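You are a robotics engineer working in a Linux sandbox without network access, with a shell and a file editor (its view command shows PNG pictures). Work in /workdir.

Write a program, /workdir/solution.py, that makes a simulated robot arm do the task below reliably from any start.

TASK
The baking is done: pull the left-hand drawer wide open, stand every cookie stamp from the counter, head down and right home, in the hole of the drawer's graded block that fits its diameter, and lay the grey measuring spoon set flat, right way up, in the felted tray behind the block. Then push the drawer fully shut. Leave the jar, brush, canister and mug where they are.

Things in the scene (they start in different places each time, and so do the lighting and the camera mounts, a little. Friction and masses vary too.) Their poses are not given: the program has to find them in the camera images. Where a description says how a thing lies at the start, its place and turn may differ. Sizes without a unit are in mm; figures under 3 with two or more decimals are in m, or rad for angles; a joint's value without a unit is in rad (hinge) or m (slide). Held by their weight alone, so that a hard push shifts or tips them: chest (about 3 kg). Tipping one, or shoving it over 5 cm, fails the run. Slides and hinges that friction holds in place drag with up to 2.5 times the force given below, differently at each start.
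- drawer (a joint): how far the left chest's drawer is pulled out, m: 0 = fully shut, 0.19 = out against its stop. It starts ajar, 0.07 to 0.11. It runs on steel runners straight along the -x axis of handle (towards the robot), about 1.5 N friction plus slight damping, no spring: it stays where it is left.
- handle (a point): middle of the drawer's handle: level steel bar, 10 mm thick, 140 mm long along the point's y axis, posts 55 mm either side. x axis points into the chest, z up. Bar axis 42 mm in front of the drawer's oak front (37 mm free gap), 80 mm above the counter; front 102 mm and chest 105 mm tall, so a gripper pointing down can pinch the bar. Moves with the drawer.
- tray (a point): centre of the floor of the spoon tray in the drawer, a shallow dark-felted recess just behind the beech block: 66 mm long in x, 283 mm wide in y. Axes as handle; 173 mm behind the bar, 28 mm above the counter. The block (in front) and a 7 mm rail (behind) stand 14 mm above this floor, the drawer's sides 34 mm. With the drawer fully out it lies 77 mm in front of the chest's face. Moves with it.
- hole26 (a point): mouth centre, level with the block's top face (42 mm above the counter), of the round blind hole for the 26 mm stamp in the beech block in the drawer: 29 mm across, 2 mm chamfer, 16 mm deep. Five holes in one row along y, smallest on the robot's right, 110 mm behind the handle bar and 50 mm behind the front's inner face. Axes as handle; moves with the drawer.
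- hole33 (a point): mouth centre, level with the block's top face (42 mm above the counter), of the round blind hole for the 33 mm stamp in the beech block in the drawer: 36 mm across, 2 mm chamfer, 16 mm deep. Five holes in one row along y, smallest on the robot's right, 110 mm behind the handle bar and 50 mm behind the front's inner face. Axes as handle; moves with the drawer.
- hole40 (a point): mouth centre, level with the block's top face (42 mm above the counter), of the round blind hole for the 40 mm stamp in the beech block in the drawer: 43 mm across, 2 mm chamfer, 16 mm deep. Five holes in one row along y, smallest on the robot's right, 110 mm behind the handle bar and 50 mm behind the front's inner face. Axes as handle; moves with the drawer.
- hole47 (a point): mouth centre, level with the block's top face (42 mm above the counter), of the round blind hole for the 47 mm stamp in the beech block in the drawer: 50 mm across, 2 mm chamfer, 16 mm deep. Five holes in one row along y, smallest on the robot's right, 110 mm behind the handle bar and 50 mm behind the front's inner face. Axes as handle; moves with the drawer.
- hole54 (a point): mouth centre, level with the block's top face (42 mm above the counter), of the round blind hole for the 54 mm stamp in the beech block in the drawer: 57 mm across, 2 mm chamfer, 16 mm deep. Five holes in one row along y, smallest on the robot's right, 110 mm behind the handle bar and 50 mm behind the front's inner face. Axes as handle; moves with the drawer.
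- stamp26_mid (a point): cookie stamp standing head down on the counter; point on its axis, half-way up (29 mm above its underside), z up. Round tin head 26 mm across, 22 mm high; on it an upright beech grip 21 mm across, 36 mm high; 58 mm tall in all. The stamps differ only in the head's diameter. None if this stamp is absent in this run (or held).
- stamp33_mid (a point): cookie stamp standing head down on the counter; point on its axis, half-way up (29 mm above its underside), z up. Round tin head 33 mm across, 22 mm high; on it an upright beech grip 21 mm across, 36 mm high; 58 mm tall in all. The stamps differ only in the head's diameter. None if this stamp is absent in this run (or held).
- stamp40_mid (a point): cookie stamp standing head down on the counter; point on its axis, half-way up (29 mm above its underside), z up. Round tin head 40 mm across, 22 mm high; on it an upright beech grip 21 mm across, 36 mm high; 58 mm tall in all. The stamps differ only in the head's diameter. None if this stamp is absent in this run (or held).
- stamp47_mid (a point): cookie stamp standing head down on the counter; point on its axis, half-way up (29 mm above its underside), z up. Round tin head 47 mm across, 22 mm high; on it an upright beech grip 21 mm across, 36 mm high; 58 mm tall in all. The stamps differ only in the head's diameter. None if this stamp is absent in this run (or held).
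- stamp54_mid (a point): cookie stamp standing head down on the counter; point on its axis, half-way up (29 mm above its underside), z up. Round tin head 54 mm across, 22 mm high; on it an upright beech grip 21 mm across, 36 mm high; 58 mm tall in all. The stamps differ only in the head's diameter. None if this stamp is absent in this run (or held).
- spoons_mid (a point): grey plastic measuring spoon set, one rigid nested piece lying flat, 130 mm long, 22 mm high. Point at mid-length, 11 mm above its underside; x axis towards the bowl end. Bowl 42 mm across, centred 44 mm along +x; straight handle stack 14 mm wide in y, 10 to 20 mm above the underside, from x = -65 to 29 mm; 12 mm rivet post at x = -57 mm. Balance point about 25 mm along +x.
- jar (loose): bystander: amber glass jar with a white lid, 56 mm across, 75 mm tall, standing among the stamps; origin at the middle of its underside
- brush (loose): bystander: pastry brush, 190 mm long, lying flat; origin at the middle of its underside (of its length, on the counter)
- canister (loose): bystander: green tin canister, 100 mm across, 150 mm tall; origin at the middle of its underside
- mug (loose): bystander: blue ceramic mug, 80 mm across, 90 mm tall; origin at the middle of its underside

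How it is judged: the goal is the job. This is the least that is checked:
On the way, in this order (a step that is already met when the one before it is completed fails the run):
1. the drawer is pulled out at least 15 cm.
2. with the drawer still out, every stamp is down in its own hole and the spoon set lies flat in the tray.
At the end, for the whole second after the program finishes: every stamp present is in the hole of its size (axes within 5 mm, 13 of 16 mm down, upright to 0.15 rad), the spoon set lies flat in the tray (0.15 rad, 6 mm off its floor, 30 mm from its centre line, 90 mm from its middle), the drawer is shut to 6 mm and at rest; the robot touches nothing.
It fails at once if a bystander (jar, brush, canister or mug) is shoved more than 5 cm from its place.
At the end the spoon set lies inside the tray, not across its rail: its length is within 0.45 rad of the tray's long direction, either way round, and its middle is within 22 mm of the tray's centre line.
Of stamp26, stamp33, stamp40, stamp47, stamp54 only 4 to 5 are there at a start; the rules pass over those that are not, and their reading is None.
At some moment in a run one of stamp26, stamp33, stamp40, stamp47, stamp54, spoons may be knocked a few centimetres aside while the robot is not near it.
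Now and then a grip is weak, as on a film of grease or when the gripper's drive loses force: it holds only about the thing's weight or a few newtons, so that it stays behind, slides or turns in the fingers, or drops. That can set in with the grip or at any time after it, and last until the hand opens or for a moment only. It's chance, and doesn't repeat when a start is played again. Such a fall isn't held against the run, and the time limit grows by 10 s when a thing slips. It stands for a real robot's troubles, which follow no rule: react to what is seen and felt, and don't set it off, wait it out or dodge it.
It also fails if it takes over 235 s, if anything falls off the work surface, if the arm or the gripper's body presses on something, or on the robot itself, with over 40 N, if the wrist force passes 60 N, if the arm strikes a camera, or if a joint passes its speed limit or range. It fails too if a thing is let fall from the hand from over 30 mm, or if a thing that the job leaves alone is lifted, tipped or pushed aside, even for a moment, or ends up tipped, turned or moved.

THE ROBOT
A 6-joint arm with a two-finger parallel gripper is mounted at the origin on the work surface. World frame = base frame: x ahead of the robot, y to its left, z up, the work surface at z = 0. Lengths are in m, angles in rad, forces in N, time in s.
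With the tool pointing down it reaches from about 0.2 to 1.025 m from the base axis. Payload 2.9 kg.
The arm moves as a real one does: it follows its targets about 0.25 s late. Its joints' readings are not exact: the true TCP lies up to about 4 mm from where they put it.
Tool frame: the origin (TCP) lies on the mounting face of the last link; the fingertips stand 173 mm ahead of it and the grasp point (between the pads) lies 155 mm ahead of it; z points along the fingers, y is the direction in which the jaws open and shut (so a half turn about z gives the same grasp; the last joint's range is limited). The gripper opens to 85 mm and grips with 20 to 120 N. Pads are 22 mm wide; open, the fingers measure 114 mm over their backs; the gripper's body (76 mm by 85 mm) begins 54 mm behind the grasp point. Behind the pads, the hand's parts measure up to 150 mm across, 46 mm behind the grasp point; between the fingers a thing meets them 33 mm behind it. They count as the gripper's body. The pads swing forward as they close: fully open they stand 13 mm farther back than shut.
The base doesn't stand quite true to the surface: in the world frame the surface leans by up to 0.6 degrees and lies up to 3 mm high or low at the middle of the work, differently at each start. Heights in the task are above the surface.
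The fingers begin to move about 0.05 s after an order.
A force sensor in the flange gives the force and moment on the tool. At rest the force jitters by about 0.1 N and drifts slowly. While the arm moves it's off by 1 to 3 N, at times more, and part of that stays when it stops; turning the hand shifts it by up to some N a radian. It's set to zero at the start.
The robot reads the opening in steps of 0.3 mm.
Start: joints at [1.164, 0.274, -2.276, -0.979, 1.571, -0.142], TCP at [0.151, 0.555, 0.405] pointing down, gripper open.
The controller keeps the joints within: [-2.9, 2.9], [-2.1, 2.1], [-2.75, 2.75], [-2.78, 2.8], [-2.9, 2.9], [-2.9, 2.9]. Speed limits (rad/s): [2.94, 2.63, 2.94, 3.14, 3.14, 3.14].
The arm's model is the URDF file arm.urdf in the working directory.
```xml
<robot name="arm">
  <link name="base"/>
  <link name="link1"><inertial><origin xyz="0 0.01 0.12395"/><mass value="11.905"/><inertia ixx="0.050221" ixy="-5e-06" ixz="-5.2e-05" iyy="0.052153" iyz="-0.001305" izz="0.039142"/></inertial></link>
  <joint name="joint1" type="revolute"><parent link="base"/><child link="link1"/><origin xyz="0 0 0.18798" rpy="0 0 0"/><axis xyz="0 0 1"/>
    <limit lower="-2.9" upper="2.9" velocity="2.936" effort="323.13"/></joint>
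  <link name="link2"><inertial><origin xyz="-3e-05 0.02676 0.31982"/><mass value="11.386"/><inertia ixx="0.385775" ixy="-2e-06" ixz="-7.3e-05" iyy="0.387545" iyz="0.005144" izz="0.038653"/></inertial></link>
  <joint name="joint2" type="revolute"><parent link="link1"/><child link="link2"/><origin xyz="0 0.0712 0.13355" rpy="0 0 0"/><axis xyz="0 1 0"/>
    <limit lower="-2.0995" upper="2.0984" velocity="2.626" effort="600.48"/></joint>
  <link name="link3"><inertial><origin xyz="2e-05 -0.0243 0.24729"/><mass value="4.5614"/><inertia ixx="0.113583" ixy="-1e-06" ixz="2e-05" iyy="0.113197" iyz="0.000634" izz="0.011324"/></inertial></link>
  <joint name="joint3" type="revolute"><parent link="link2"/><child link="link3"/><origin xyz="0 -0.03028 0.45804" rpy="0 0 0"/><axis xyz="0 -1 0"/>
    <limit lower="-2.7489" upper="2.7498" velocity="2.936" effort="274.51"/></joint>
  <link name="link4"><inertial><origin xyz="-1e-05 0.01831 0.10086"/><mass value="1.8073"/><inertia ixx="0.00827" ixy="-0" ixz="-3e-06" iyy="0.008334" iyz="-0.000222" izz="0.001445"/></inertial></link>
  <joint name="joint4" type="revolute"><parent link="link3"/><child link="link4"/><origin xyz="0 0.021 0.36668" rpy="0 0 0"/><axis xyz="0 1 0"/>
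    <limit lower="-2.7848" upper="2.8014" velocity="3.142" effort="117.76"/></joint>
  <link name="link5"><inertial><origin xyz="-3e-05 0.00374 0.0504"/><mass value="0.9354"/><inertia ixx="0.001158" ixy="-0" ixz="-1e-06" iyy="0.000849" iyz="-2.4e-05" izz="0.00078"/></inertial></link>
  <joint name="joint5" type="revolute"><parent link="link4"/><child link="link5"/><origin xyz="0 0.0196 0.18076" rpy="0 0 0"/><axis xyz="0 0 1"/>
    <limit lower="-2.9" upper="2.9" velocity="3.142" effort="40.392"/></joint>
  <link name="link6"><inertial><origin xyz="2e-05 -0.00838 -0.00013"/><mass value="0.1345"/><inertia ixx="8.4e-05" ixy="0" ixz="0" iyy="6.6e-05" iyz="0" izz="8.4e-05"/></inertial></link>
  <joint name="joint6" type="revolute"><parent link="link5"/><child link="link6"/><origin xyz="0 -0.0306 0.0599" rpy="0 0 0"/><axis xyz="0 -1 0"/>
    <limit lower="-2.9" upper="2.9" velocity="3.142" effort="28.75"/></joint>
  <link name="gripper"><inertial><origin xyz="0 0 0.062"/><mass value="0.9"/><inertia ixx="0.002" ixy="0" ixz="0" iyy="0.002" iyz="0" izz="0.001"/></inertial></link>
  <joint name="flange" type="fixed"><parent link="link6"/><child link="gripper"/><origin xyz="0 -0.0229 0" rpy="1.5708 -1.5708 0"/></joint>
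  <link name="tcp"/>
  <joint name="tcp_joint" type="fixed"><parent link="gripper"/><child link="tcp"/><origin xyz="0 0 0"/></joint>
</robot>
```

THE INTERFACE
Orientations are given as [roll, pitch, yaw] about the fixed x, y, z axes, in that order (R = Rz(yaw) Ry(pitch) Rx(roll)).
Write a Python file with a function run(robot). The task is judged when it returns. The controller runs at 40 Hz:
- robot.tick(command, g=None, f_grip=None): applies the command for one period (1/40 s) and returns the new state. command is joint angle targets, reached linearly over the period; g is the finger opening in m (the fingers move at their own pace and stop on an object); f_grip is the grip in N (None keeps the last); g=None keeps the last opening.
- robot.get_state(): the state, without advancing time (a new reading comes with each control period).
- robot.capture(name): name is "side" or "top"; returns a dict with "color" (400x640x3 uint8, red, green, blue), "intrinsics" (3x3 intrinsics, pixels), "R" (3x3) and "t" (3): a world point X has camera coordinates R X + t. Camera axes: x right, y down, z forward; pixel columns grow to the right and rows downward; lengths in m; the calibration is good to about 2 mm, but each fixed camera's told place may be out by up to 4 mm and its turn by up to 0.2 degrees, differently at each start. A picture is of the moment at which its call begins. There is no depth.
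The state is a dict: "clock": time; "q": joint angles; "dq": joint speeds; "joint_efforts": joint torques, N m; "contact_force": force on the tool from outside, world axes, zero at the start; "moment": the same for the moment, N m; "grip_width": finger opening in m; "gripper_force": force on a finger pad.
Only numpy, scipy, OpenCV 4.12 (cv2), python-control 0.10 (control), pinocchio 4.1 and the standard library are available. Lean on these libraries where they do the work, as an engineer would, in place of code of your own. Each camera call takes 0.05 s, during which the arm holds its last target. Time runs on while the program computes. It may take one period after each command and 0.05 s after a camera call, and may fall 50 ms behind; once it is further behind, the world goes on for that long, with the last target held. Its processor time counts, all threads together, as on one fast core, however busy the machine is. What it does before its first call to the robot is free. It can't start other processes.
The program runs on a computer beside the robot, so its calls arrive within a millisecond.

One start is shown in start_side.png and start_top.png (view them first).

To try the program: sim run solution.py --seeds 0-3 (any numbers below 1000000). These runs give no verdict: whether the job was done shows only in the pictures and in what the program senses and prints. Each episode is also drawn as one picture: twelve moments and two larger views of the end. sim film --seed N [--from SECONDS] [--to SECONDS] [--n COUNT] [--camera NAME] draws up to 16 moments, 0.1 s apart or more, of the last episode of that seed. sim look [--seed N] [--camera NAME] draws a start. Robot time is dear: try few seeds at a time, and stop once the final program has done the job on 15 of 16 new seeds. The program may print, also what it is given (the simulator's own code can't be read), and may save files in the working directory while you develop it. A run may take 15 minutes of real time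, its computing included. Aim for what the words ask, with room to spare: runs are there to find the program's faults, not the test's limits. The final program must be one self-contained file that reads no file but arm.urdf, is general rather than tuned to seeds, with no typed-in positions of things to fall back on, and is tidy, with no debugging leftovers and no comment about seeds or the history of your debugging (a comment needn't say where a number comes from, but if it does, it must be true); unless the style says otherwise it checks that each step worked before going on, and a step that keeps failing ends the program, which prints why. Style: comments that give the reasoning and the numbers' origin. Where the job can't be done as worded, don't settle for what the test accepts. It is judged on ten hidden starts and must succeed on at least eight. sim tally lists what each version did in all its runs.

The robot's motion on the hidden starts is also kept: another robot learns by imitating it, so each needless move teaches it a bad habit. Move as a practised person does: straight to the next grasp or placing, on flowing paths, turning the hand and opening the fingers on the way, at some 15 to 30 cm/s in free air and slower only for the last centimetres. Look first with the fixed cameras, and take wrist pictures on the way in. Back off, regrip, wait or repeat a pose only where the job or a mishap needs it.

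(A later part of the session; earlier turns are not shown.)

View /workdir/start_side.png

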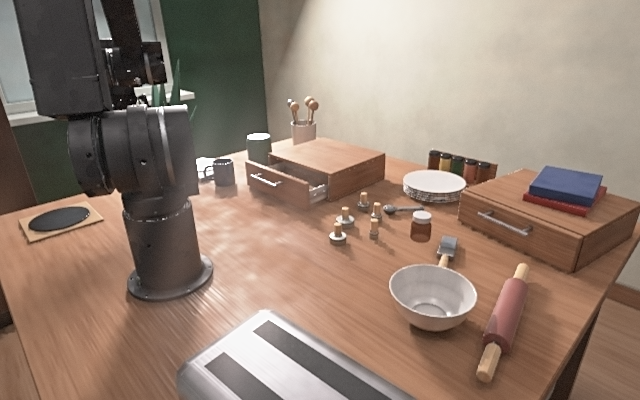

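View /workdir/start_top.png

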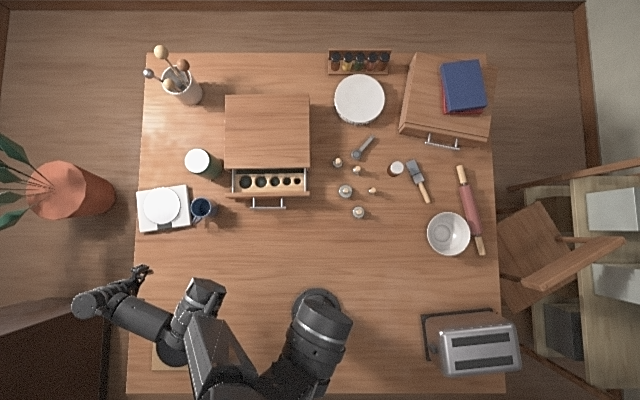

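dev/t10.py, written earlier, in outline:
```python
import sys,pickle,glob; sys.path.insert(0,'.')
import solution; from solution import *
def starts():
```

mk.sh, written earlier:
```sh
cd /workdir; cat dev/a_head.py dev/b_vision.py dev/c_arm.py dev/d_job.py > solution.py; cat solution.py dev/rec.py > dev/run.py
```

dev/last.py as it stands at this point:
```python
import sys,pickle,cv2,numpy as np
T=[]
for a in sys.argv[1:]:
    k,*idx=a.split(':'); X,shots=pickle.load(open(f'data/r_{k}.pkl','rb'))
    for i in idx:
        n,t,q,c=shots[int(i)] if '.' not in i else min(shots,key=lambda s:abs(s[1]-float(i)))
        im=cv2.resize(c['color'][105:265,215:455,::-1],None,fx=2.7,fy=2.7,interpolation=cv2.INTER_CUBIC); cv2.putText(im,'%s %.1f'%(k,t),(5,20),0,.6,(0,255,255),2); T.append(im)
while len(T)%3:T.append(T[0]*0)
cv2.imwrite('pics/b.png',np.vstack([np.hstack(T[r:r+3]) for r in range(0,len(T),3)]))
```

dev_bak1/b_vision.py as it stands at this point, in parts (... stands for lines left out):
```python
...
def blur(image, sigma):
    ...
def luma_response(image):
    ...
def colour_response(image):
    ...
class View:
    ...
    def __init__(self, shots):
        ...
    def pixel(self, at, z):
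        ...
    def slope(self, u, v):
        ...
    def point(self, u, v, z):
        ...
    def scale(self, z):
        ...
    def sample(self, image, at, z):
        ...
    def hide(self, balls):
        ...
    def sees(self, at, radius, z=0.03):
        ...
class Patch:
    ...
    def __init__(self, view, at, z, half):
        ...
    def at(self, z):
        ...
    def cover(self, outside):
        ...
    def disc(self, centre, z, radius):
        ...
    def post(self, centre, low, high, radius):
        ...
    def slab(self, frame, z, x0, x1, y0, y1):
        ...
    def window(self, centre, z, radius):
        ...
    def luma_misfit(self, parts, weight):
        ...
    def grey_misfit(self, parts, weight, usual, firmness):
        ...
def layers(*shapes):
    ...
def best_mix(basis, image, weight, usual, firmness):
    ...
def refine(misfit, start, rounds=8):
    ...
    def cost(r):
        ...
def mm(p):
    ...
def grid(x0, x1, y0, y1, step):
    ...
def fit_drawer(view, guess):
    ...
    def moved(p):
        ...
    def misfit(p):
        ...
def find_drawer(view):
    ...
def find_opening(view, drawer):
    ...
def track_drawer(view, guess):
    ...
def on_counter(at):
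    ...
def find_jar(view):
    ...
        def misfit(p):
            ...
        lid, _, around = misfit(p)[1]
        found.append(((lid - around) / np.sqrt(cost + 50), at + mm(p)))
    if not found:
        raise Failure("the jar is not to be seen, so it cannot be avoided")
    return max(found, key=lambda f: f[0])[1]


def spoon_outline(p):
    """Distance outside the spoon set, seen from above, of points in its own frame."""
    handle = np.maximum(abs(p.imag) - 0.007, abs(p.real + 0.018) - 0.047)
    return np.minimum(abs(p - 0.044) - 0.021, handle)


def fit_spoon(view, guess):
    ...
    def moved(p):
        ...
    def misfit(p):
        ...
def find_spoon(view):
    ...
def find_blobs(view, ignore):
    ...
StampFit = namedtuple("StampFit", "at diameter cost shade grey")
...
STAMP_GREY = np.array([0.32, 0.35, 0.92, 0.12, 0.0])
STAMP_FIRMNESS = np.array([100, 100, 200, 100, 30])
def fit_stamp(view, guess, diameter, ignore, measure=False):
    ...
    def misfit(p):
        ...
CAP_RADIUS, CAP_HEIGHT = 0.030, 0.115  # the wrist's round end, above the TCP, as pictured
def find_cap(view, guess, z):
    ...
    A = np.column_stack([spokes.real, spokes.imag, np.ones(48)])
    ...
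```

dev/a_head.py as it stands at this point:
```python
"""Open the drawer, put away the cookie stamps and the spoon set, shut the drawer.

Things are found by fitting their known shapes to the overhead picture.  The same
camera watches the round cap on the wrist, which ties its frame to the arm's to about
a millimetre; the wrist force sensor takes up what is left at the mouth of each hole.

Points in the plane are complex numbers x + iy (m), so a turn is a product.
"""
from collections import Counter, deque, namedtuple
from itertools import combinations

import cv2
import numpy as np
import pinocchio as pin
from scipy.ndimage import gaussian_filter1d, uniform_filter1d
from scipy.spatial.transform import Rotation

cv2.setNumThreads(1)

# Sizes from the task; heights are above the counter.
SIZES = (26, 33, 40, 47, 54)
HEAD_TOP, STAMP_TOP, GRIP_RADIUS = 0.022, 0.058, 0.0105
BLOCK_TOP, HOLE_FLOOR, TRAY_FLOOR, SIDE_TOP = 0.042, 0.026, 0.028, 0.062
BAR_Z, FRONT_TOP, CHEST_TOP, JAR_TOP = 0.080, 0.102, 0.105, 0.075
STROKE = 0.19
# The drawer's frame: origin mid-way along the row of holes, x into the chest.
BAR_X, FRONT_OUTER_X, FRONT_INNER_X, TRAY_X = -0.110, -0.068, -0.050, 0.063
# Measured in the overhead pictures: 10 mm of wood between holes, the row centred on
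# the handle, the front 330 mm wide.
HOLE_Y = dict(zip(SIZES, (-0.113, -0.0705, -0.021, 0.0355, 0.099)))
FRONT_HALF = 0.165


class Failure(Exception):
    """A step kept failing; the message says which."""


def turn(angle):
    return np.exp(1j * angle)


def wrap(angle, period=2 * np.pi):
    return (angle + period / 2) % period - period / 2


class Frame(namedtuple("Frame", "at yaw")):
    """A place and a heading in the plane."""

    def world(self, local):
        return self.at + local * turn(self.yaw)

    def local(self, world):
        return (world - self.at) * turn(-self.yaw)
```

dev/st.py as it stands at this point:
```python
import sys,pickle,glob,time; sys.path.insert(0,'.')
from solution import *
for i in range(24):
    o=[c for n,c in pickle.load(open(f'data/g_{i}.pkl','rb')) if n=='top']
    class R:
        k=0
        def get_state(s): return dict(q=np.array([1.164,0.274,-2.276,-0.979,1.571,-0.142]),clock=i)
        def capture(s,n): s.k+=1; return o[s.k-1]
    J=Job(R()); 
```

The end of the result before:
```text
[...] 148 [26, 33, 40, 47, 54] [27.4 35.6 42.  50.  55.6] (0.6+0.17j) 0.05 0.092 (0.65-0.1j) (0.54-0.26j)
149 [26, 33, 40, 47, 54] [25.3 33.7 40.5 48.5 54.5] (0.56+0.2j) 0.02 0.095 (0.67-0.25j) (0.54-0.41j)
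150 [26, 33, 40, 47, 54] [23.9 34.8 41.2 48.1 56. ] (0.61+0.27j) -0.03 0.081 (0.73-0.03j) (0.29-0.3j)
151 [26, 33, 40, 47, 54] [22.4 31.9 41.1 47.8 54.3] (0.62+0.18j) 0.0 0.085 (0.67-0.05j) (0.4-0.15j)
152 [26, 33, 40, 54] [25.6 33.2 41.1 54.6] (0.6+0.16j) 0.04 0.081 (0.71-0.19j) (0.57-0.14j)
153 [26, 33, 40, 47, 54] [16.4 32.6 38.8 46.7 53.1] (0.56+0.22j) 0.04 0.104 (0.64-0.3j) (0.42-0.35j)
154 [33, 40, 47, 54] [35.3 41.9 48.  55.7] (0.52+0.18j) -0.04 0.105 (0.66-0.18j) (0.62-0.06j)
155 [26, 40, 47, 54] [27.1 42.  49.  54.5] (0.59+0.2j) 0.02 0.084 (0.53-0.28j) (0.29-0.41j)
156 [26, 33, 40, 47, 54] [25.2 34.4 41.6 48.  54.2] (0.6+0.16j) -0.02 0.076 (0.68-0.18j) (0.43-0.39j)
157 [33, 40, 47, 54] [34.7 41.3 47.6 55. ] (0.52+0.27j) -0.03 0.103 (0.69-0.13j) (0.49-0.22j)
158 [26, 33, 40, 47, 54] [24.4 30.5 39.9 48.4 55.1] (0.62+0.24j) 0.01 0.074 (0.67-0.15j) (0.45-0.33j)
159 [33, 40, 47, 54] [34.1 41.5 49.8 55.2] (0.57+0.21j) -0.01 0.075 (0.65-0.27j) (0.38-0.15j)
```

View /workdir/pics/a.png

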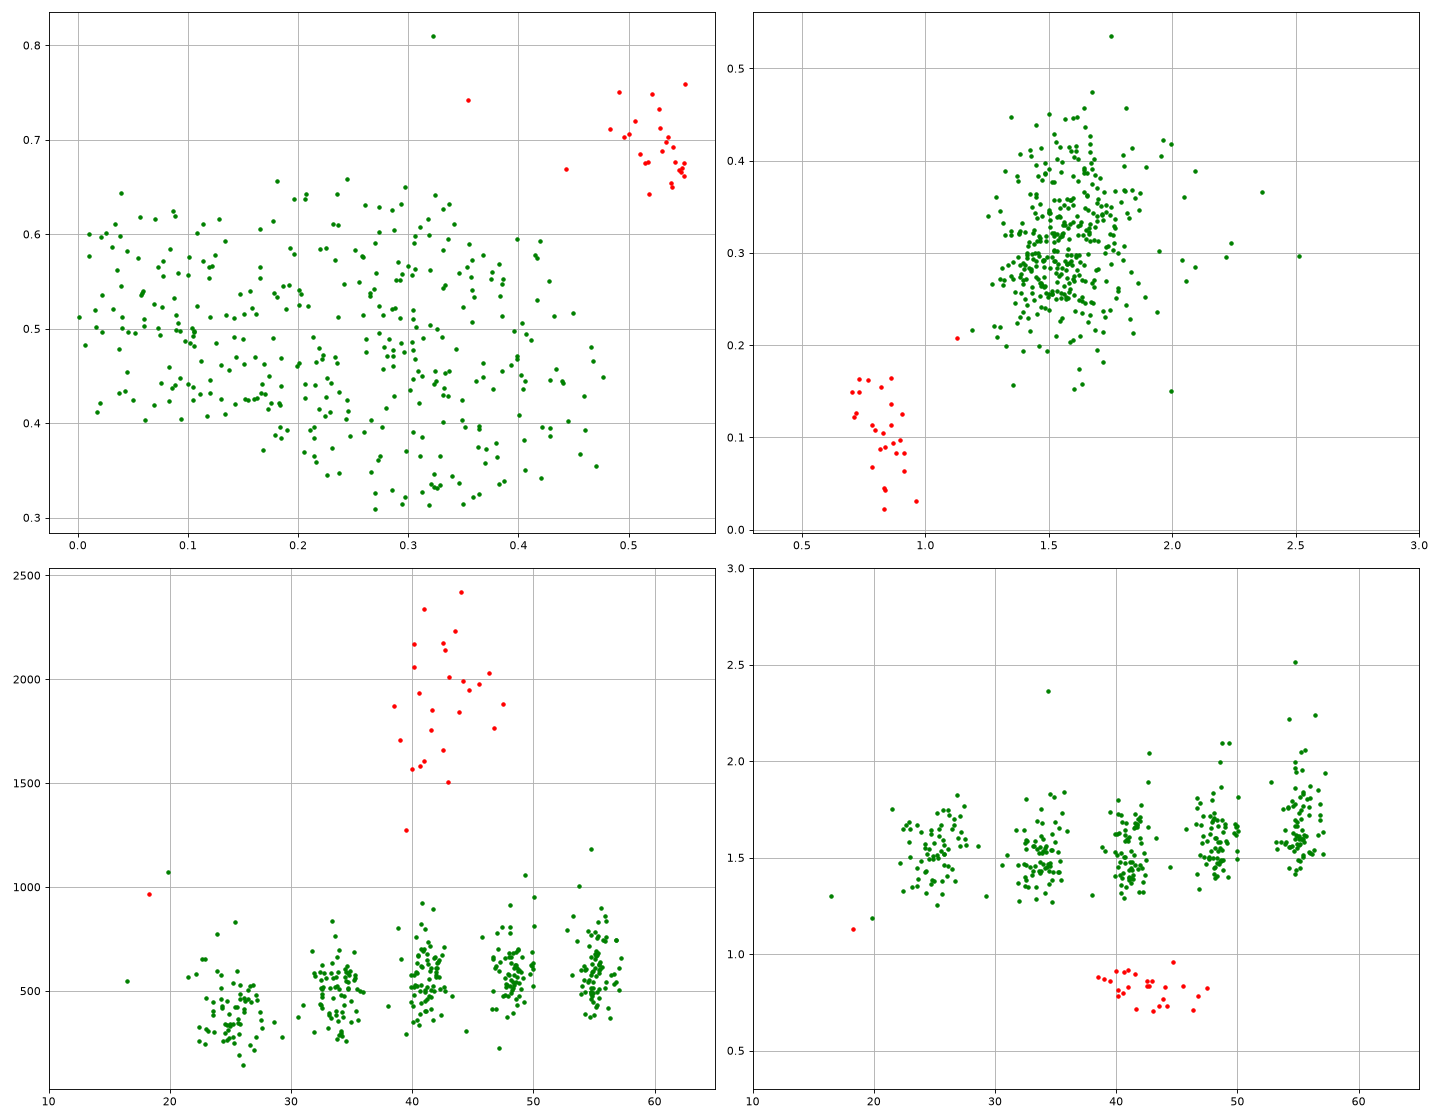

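```bash
cd /workdir && cat > dev/t11.py <<'EOF'
from t10 import *
want=[int(a) for a in sys.argv[1:]]; T=[]
for i,sh in starts():
    if i not in want: continue
    v=View(sh); sc=Scene(v); im=cv2.resize(np.ascontiguousarray(sh[0]['color'][125:265,295:445,::-1]),None,fx=3,fy=3,interpolation=cv2.INTER_CUBIC)
    P=lambda a,z:tuple(((v.pixel(a,z)-[295,125]+.5)*3).astype(int).tolist())
    for s,a in sc.standing.items(): x,y=P(a,.03); cv2.putText(im,str(s),(x+16,y-12),0,.45,(0,255,255),1)
    cv2.circle(im,P(sc.jar,.075),3,(0,0,255),-1); cv2.circle(im,P(sc.spoon.world(.044),.02),2,(0,0,255),-1); cv2.circle(im,P(sc.spoon.world(-.06),.02),2,(255,0,0),-1)
    cv2.putText(im,str(i),(5,20),0,.6,(0,255,0),2); T.append(im)
while len(T)%4:T.append(T[0]*0)
cv2.imwrite('pics/b.png',np.vstack([np.hstack(T[r:r+4]) for r in range(0,len(T),4)]))
EOF
OMP_NUM_THREADS=1 python3 dev/t11.py 108 111 114 121 129 135 139 140 142 154 157 159 126 153 155 110
```

View /workdir/pics/b.png

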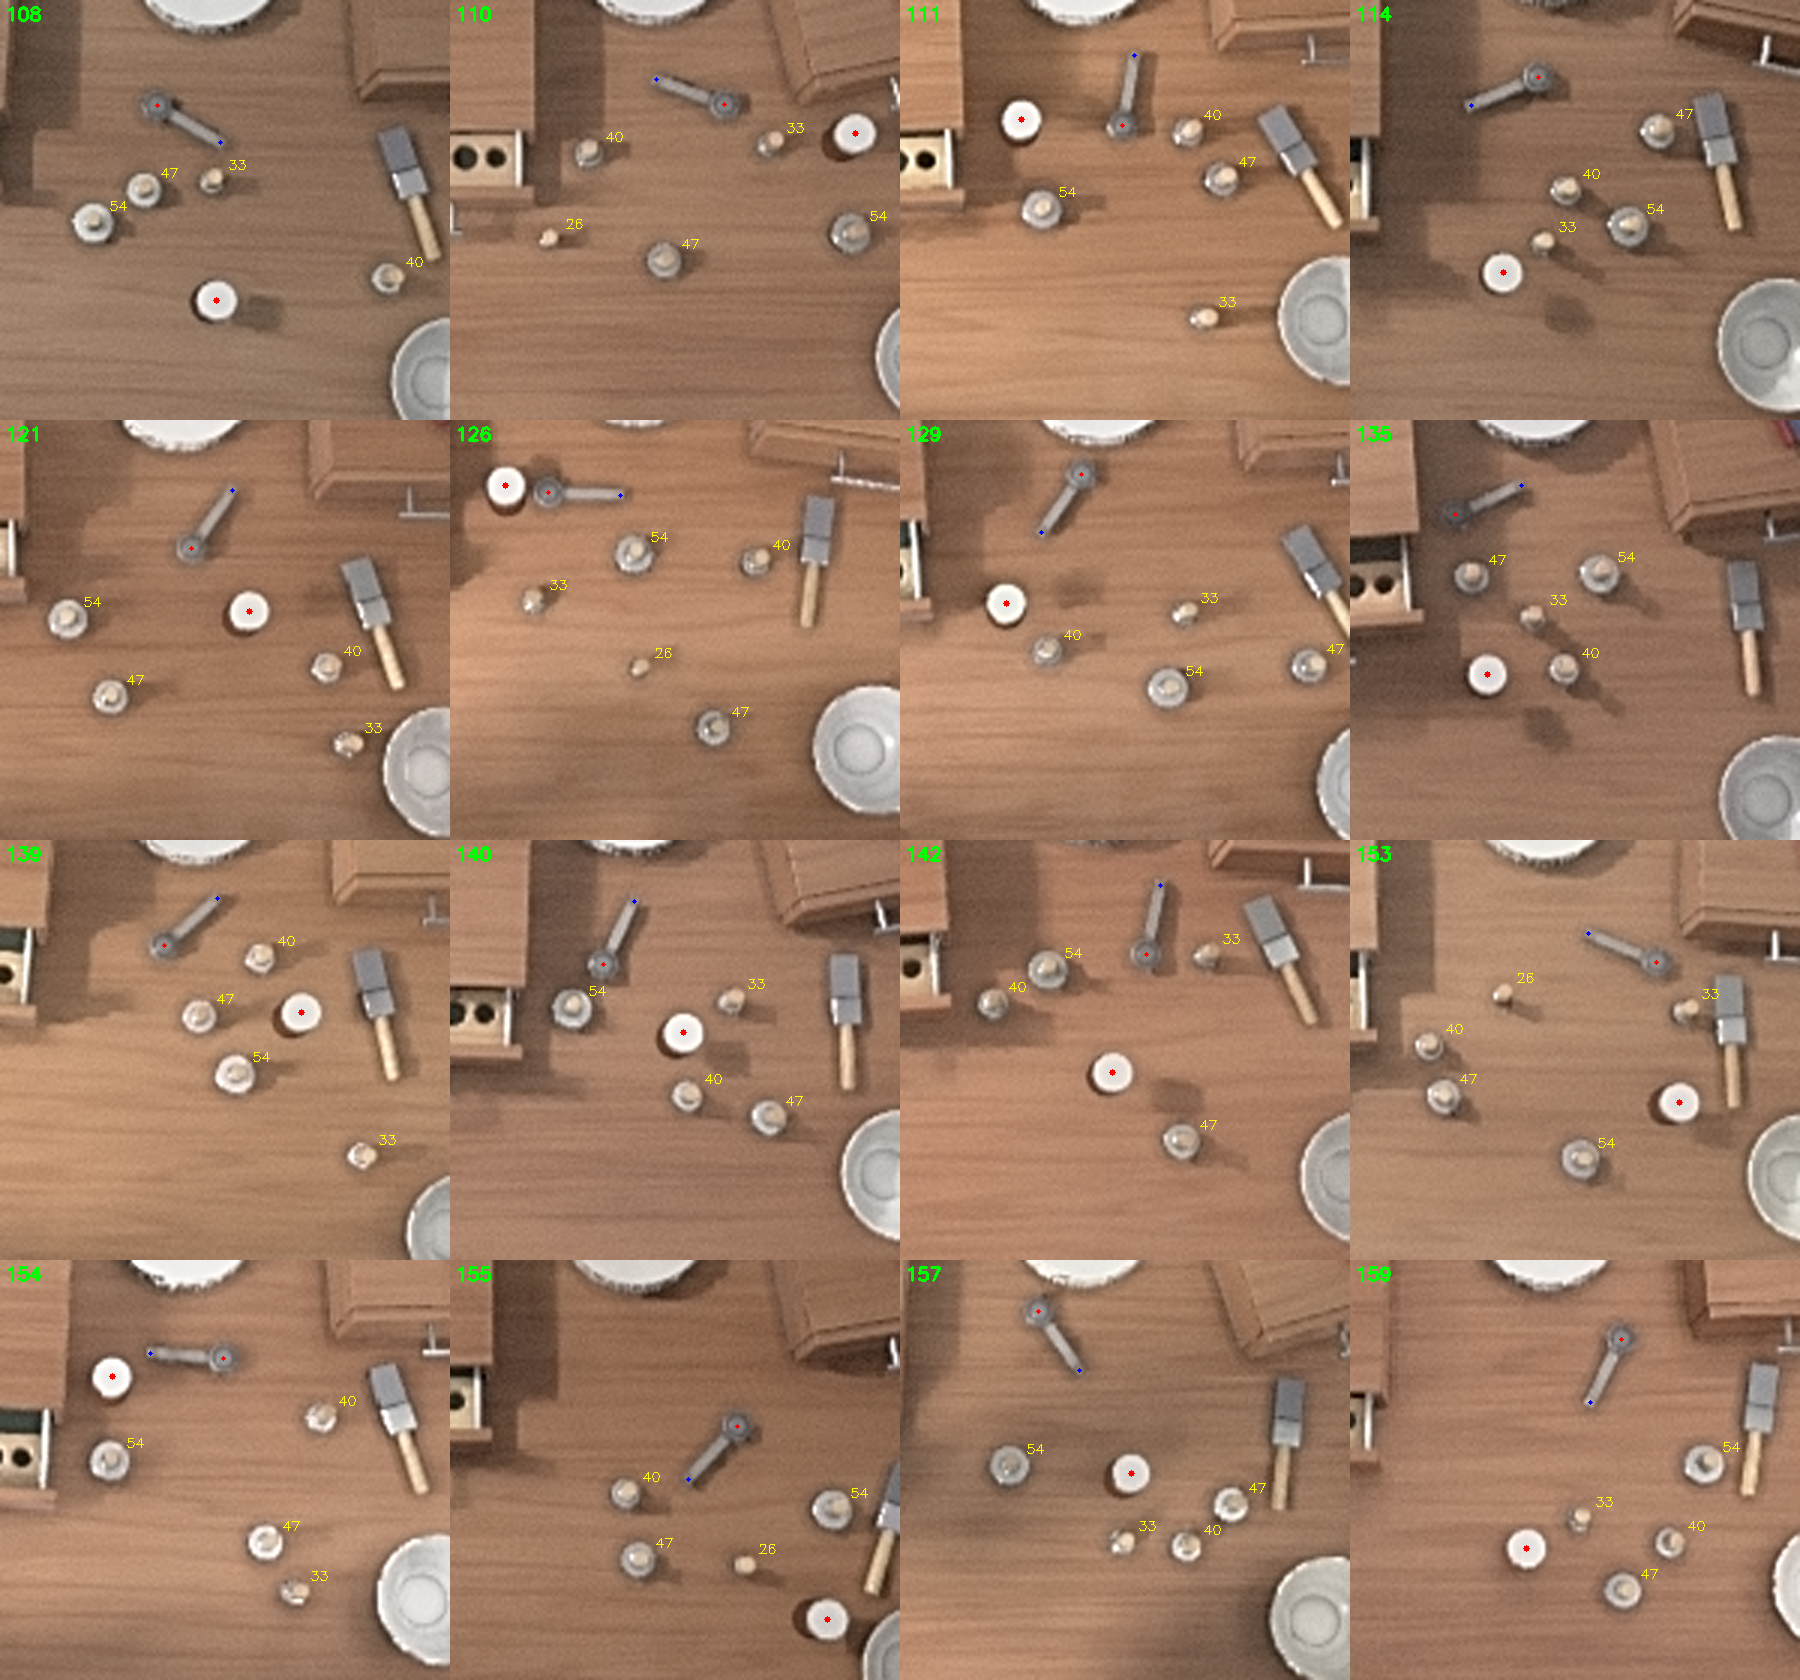

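```bash
cd /workdir && python3 - <<'EOF'
p='dev/b_vision.py'; s=open(p).read()
s=s.replace('''def spoon_outline''','''def find_crockery(view):
    """The mixing bowl and the plates, as (centre, radius): grey discs over 90 mm across."""
    kernel = cv2.getStructuringElement(cv2.MORPH_ELLIPSE, (13, 13))
    grey = (cv2.resize(view.grey, None, fx=0.5, fy=0.5, interpolation=cv2.INTER_AREA) > 0.4)
    solid = cv2.morphologyEx(grey.astype(np.uint8), cv2.MORPH_OPEN, kernel)
    found = []
    for outline in cv2.findContours(solid, cv2.RETR_LIST, cv2.CHAIN_APPROX_NONE)[0]:
        (u, v), radius = cv2.minEnclosingCircle(2 * outline)
        at = view.point(u + 0.5, v + 0.5, BOWL_TOP)
        if cv2.contourArea(2 * outline) > 2 * radius ** 2 and at.imag < 0 and 0.4 < abs(at) < 1.1:
            found.append((at, (radius + 0.5) * view.scale(BOWL_TOP)))
    return found


def spoon_outline''',1)
open(p,'w').write(s)
p='dev/a_head.py'; s=open(p).read()
s=s.replace("FRONT_HALF = 0.165\n","FRONT_HALF = 0.165\nBOWL_TOP = 0.08  # of the mixing bowl beside the stamps, from the two cameras together\n")
open(p,'w').write(s)
EOF
sh dev/mk.sh; cat > dev/t12.py <<'EOF'
from t10 import *
import time
for i,sh in starts():
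    v=View(sh); t=time.process_time(); c=find_crockery(v); print(i,[(complex(np.round(a,2)),round(float(r),3)) for a,r in c],'%.3f'%(time.process_time()-t)) if i%4==0 or len(c)!=2 else 0
T=[]
for i in (2,5,9):
    d=pickle.load(open(f'data/g_{i}.pkl','rb')); v=View([c for n,c in d if n=='top'][:3]); sh=[c for n,c in d if n=='side'][0]; w=View([sh])
    at,r=min(find_crockery(v),key=lambda c:c[0].imag); uv=v.pixel(at+r*turn(np.arange(24)*np.pi/12),BOWL_TOP)
    im=cv2.resize(sh['color'][...,::-1],None,fx=4,fy=4,interpolation=cv2.INTER_CUBIC)
    for z,col in ((.06,(255,0,0)),(.08,(0,255,0)),(.1,(0,0,255))):
        for q in w.pixel(v.point(*uv.T,z),z): cv2.circle(im,tuple(((q+.5)*4).astype(int).tolist()),2,col,-1)
    x,y=(w.pixel(at,.05)*4).astype(int); T.append(im[y-200:y+200,x-280:x+280])
cv2.imwrite('pics/b.png',np.hstack(T))
EOF
OMP_NUM_THREADS=1 python3 dev/t12.py
```

View /workdir/pics/b.png

```text
0 [((-0.1-0.61j), 0.179), ((-0.06-0.93j), 0.105), ((0.32-0.48j), 0.093), ((0.86-0.17j), 0.104), ((0.9-0.59j), 0.107)] 0.007
1 [((-0.06-0.93j), 0.098), ((0.29-0.53j), 0.092), ((0.86-0.18j), 0.103), ((0.93-0.58j), 0.111)] 0.003
2 [((-0.1-0.61j), 0.169), ((-0.05-0.92j), 0.1), ((0.3-0.52j), 0.092), ((0.87-0.17j), 0.104), ((0.92-0.56j), 0.111)] 0.003
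3 [((-0.06-0.93j), 0.096), ((0.29-0.52j), 0.092), ((0.86-0.18j), 0.106)] 0.010
4 [((-0.08-0.95j), 0.097), ((0.32-0.47j), 0.092), ((0.86-0.18j), 0.105), ((0.9-0.58j), 0.11)] 0.003
5 [((-0.06-0.92j), 0.099), ((0.27-0.46j), 0.093), ((0.86-0.17j), 0.104), ((0.89-0.58j), 0.107)] 0.005
6 [((-0.12-0.62j), 0.174), ((-0.05-0.94j), 0.11), ((0.32-0.47j), 0.091), ((0.86-0.18j), 0.105)] 0.003
7 [((-0.06-0.93j), 0.099), ((0.29-0.49j), 0.094), ((0.86-0.18j), 0.105)] 0.003
8 [((-0.08-0.93j), 0.076), ((-0.11-0.61j), 0.17), ((0.32-0.53j), 0.091), ((0.86-0.18j), 0.104)] 0.003
9 [((-0.11-0.61j), 0.174), ((-0.07-0.94j), 0.097), ((0.28-0.48j), 0.093), ((0.87-0.17j), 0.103)] 0.003
10 [((-0.11-0.61j), 0.169), ((-0.07-0.93j), 0.085), ((0.28-0.49j), 0.092), ((0.86-0.18j), 0.105), ((0.91-0.58j), 0.114)] 0.002
11 [((-0.07-0.94j), 0.106), ((0.3-0.46j), 0.093), ((0.85-0.17j), 0.105), ((0.94-0.57j), 0.111)] 0.009
12 [((-0.1-0.61j), 0.176), ((-0.06-0.93j), 0.103), ((0.34-0.48j), 0.092), ((0.87-0.17j), 0.106), ((0.92-0.59j), 0.105)] 0.004
13 [((-0.06-0.94j), 0.102), ((0.3-0.51j), 0.094), ((0.86-0.17j), 0.108), ((0.91-0.58j), 0.113)] 0.004
14 [((-0.06-0.94j), 0.105), ((0.28-0.51j), 0.093), ((0.86-0.17j), 0.107), ((0.9-0.58j), 0.11)] 0.004
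15 [((-0.11-0.61j), 0.171), ((-0.07-0.93j), 0.1), ((0.29-0.49j), 0.092), ((0.86-0.17j), 0.103)] 0.004
16 [((-0.07-0.95j), 0.116), ((0.31-0.5j), 0.094), ((0.86-0.18j), 0.104)] 0.003
17 [((-0.08-0.92j), 0.078), ((-0.11-0.61j), 0.169), ((0.26-0.53j), 0.092), ((0.86-0.61j), 0.114), ((0.85-0.17j), 0.108)] 0.003
18 [((-0.06-0.94j), 0.1), ((0.32-0.47j), 0.093), ((0.86-0.17j), 0.106)] 0.009
19 [((-0.05-0.93j), 0.096), ((0.3-0.46j), 0.091), ((0.86-0.17j), 0.105), ((0.89-0.6j), 0.114)] 0.002
20 [((-0.12-0.62j), 0.166), ((-0.06-0.94j), 0.087), ((0.32-0.5j), 0.092), ((0.86-0.18j), 0.106)] 0.002
21 [((-0.05-0.93j), 0.09), ((0.27-0.54j), 0.091), ((0.87-0.17j), 0.105), ((0.92-0.59j), 0.11)] 0.004
22 [((-0.07-0.93j), 0.11), ((0.31-0.51j), 0.093), ((0.86-0.18j), 0.104)] 0.004
23 [((-0.07-0.94j), 0.089), ((0.36-0.5j), 0.091), ((0.86-0.18j), 0.107), ((0.9-0.6j), 0.109)] 0.003
100 [((-0.1-0.61j), 0.169), ((-0.04-0.94j), 0.093), ((0.33-0.47j), 0.093), ((0.86-0.15j), 0.106), ((0.95-0.54j), 0.111)] 0.006
101 [((-0.07-0.97j), 0.088), ((0.32-0.54j), 0.095), ((0.89-0.2j), 0.108)] 0.005
102 [((-0.04-0.93j), 0.091), ((0.31-0.52j), 0.092), ((0.85-0.15j), 0.104)] 0.004
103 [((-0.09-0.61j), 0.169), ((-0.02-0.94j), 0.096), ((0.31-0.52j), 0.093), ((0.89-0.16j), 0.108)] 0.003
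104 [((-0.05-0.93j), 0.095), ((0.32-0.46j), 0.092), ((0.87-0.17j), 0.106)] 0.005
105 [((-0.08-0.96j), 0.107), ((0.29-0.53j), 0.094), ((0.86-0.19j), 0.105), ((0.91-0.61j), 0.108)] 0.005
106 [((-0.04-0.98j), 0.107), ((0.31-0.48j), 0.094), ((0.86-0.17j), 0.104), ((0.93-0.58j), 0.112)] 0.010
107 [((-0.09-0.59j), 0.174), ((-0.04-0.92j), 0.105), ((0.3-0.51j), 0.09), ((0.87-0.16j), 0.103), ((0.95-0.56j), 0.105)] 0.003
108 [((-0.11-0.95j), 0.102), ((0.26-0.52j), 0.097), ((0.84-0.19j), 0.107), ((0.88-0.64j), 0.111)] 0.004
109 [((-0.11-0.58j), 0.174), ((-0.06-0.9j), 0.093), ((0.28-0.48j), 0.091), ((0.87-0.17j), 0.104)] 0.002
110 [((-0.06-0.96j), 0.102), ((0.29-0.56j), 0.094), ((0.85-0.19j), 0.107), ((0.91-0.58j), 0.114)] 0.004
111 [((-0.04-0.92j), 0.096), ((0.34-0.5j), 0.092), ((0.85-0.16j), 0.104)] 0.006
112 [((-0.09-0.94j), 0.077), ((0.32-0.53j), 0.093), ((0.87-0.6j), 0.106), ((0.88-0.18j), 0.105)] 0.004
113 [((-0.12-0.64j), 0.174), ((-0.07-0.97j), 0.096), ((0.3-0.53j), 0.093), ((0.85-0.19j), 0.106)] 0.013
114 [((-0.12-0.61j), 0.178), ((-0.05-0.94j), 0.096), ((0.31-0.48j), 0.095), ((0.89-0.19j), 0.107)] 0.005
115 [((-0.09-0.64j), 0.174), ((-0.04-0.97j), 0.093), ((0.32-0.48j), 0.094), ((0.89-0.17j), 0.107)] 0.004
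116 [((-0.02-0.95j), 0.102), ((0.36-0.56j), 0.093), ((0.89-0.16j), 0.108)] 0.004
117 [((-0.09-0.95j), 0.073), ((-0.13-0.64j), 0.176), ((0.28-0.48j), 0.094), ((0.85-0.18j), 0.105)] 0.005
118 [((-0.02-0.98j), 0.098), ((0.38-0.53j), 0.093), ((0.89-0.18j), 0.106)] 0.006
120 [((-0.04-0.92j), 0.096), ((0.33-0.44j), 0.091), ((0.86-0.16j), 0.104)] 0.002
121 [((-0.12-0.62j), 0.174), ((0.3-0.5j), 0.093), ((0.85-0.16j), 0.106), ((0.91-0.57j), 0.107)] 0.003
122 [((-0.08-0.63j), 0.169), ((-0.02-0.95j), 0.091), ((0.36-0.51j), 0.094), ((0.88-0.17j), 0.104)] 0.003
123 [((-0.1-0.6j), 0.166), ((-0.05-0.92j), 0.1), ((0.35-0.48j), 0.091), ((0.86-0.16j), 0.103), ((0.91-0.54j), 0.111)] 0.003
124 [((-0.06-0.98j), 0.111), ((0.28-0.53j), 0.097), ((0.87-0.19j), 0.107)] 0.013
125 [((-0.02-0.96j), 0.093), ((0.32-0.55j), 0.094), ((0.88-0.17j), 0.108)] 0.005
126 [((-0.02-0.94j), 0.107), ((0.33-0.48j), 0.09), ((0.88-0.17j), 0.104)] 0.005
127 [((-0.12-0.6j), 0.176), ((-0.07-0.92j), 0.1), ((0.31-0.5j), 0.091), ((0.85-0.17j), 0.104)] 0.004
128 [((-0.07-0.6j), 0.167), ((-0.01-0.91j), 0.102), ((0.33-0.51j), 0.092), ((0.88-0.16j), 0.104)] 0.003
129 [((-0.04-0.98j), 0.102), ((0.28-0.55j), 0.094), ((0.85-0.18j), 0.106)] 0.006
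130 [((-0.09-0.92j), 0.089), ((0.29-0.5j), 0.093), ((0.83-0.16j), 0.103), ((0.93-0.57j), 0.102)] 0.003
131 [((-0.06-0.96j), 0.105), ((0.35-0.52j), 0.093), ((0.88-0.19j), 0.106)] 0.011
132 [((-0.06-0.97j), 0.102), ((0.27-0.49j), 0.093), ((0.84-0.17j), 0.103), ((0.92-0.6j), 0.109)] 0.005
133 [((-0.08-0.98j), 0.098), ((0.25-0.53j), 0.095), ((0.84-0.19j), 0.107), ((0.9-0.58j), 0.113)] 0.004
134 [((-0.04-0.92j), 0.096), ((0.33-0.51j), 0.092), ((0.86-0.16j), 0.106), ((0.91-0.55j), 0.105)] 0.003
135 [((-0.11-0.62j), 0.179), ((-0.06-0.95j), 0.102), ((0.26-0.48j), 0.094), ((0.85-0.16j), 0.104), ((0.88-0.55j), 0.111)] 0.004
136 [((-0.02-0.93j), 0.105), ((0.34-0.48j), 0.091), ((0.89-0.17j), 0.107)] 0.005
137 [((-0.02-0.96j), 0.107), ((0.36-0.52j), 0.092), ((0.88-0.18j), 0.105), ((0.92-0.57j), 0.102)] 0.005
138 [((-0.06-0.93j), 0.073), ((-0.1-0.61j), 0.173), ((0.35-0.45j), 0.092), ((0.87-0.15j), 0.104), ((0.96-0.54j), 0.107)] 0.007
139 [((-0.1-0.91j), 0.07), ((-0.12-0.59j), 0.167), ((0.24-0.53j), 0.092), ((0.85-0.18j), 0.106)] 0.003
140 [((-0.1-0.6j), 0.174), ((-0.04-0.91j), 0.1), ((0.33-0.52j), 0.093), ((0.87-0.16j), 0.106), ((0.93-0.56j), 0.112)] 0.004
141 [((-0.11-0.98j), 0.074), ((0.19-0.4j), 0.095), ((0.86-0.2j), 0.106)] 0.003
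142 [((-0.04-0.95j), 0.093), ((0.32-0.53j), 0.093), ((0.89-0.18j), 0.108)] 0.003
143 [((-0.04-0.98j), 0.093), ((0.35-0.55j), 0.093), ((0.88-0.19j), 0.108)] 0.004
144 [((-0.11-0.61j), 0.173), ((-0.05-0.93j), 0.096), ((0.29-0.47j), 0.09), ((0.85-0.15j), 0.105), ((0.93-0.57j), 0.107)] 0.005
145 [((-0.08-0.98j), 0.112), ((0.33-0.54j), 0.095), ((0.84-0.17j), 0.105)] 0.004
146 [((-0.12-0.61j), 0.174), ((-0.07-0.92j), 0.095), ((0.3-0.5j), 0.093), ((0.85-0.16j), 0.104)] 0.005
147 [((-0.11-0.63j), 0.174), ((-0.05-0.96j), 0.105), ((0.35-0.51j), 0.09), ((0.85-0.18j), 0.104), ((0.91-0.58j), 0.109)] 0.003
148 [((-0.05-0.97j), 0.098), ((0.3-0.49j), 0.093), ((0.85-0.16j), 0.107), ((0.89-0.56j), 0.108)] 0.005
149 [((-0.12-0.63j), 0.172), ((-0.08-0.95j), 0.111), ((0.25-0.51j), 0.093), ((0.86-0.19j), 0.104)] 0.003
150 [((-0.13-0.61j), 0.177), ((-0.06-0.92j), 0.111), ((0.31-0.49j), 0.094), ((0.87-0.18j), 0.107), ((0.91-0.61j), 0.111)] 0.003
151 [((-0.07-0.91j), 0.1), ((0.26-0.47j), 0.09), ((0.85-0.19j), 0.104), ((0.91-0.61j), 0.105)] 0.004
152 [((-0.08-0.64j), 0.169), ((-0.02-0.96j), 0.089), ((0.35-0.5j), 0.091), ((0.88-0.17j), 0.104)] 0.003
153 [((-0.11-0.59j), 0.167), ((-0.06-0.91j), 0.095), ((0.32-0.52j), 0.09), ((0.86-0.17j), 0.103), ((0.86-0.61j), 0.106)] 0.002
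154 [((-0.11-0.92j), 0.071), ((-0.13-0.6j), 0.176), ((0.32-0.49j), 0.092), ((0.85-0.16j), 0.104), ((0.91-0.6j), 0.107)] 0.003
155 [((-0.14-0.61j), 0.176), ((-0.08-0.92j), 0.112), ((0.23-0.54j), 0.095), ((0.84-0.16j), 0.105), ((0.91-0.58j), 0.114)] 0.003
156 [((-0.04-0.97j), 0.1), ((0.32-0.5j), 0.093), ((0.85-0.18j), 0.106)] 0.005
157 [((-0.11-0.6j), 0.169), ((-0.06-0.91j), 0.102), ((0.29-0.48j), 0.091), ((0.85-0.16j), 0.104), ((0.92-0.56j), 0.109)] 0.005
158 [((-0.13-0.62j), 0.178), ((-0.08-0.96j), 0.105), ((0.26-0.47j), 0.095), ((0.85-0.17j), 0.104), ((0.92-0.59j), 0.112)] 0.007
159 [((-0.07-0.97j), 0.098), ((0.34-0.56j), 0.093), ((0.85-0.18j), 0.104)] 0.004
Traceback (most recent call last):
  File "/workdir/dev/t12.py", line 13, in <module>
    cv2.imwrite('pics/b.png',np.hstack(T))
    ~~~~~~~~~~~^^^^^^^^^^^^^^^^^^^^^^^^^^^
cv2.error: OpenCV(4.12.0) /io/opencv/modules/imgcodecs/src/loadsave.cpp:1146: error: (-215:Assertion failed) !_img.empty() in function 'imwrite'
```

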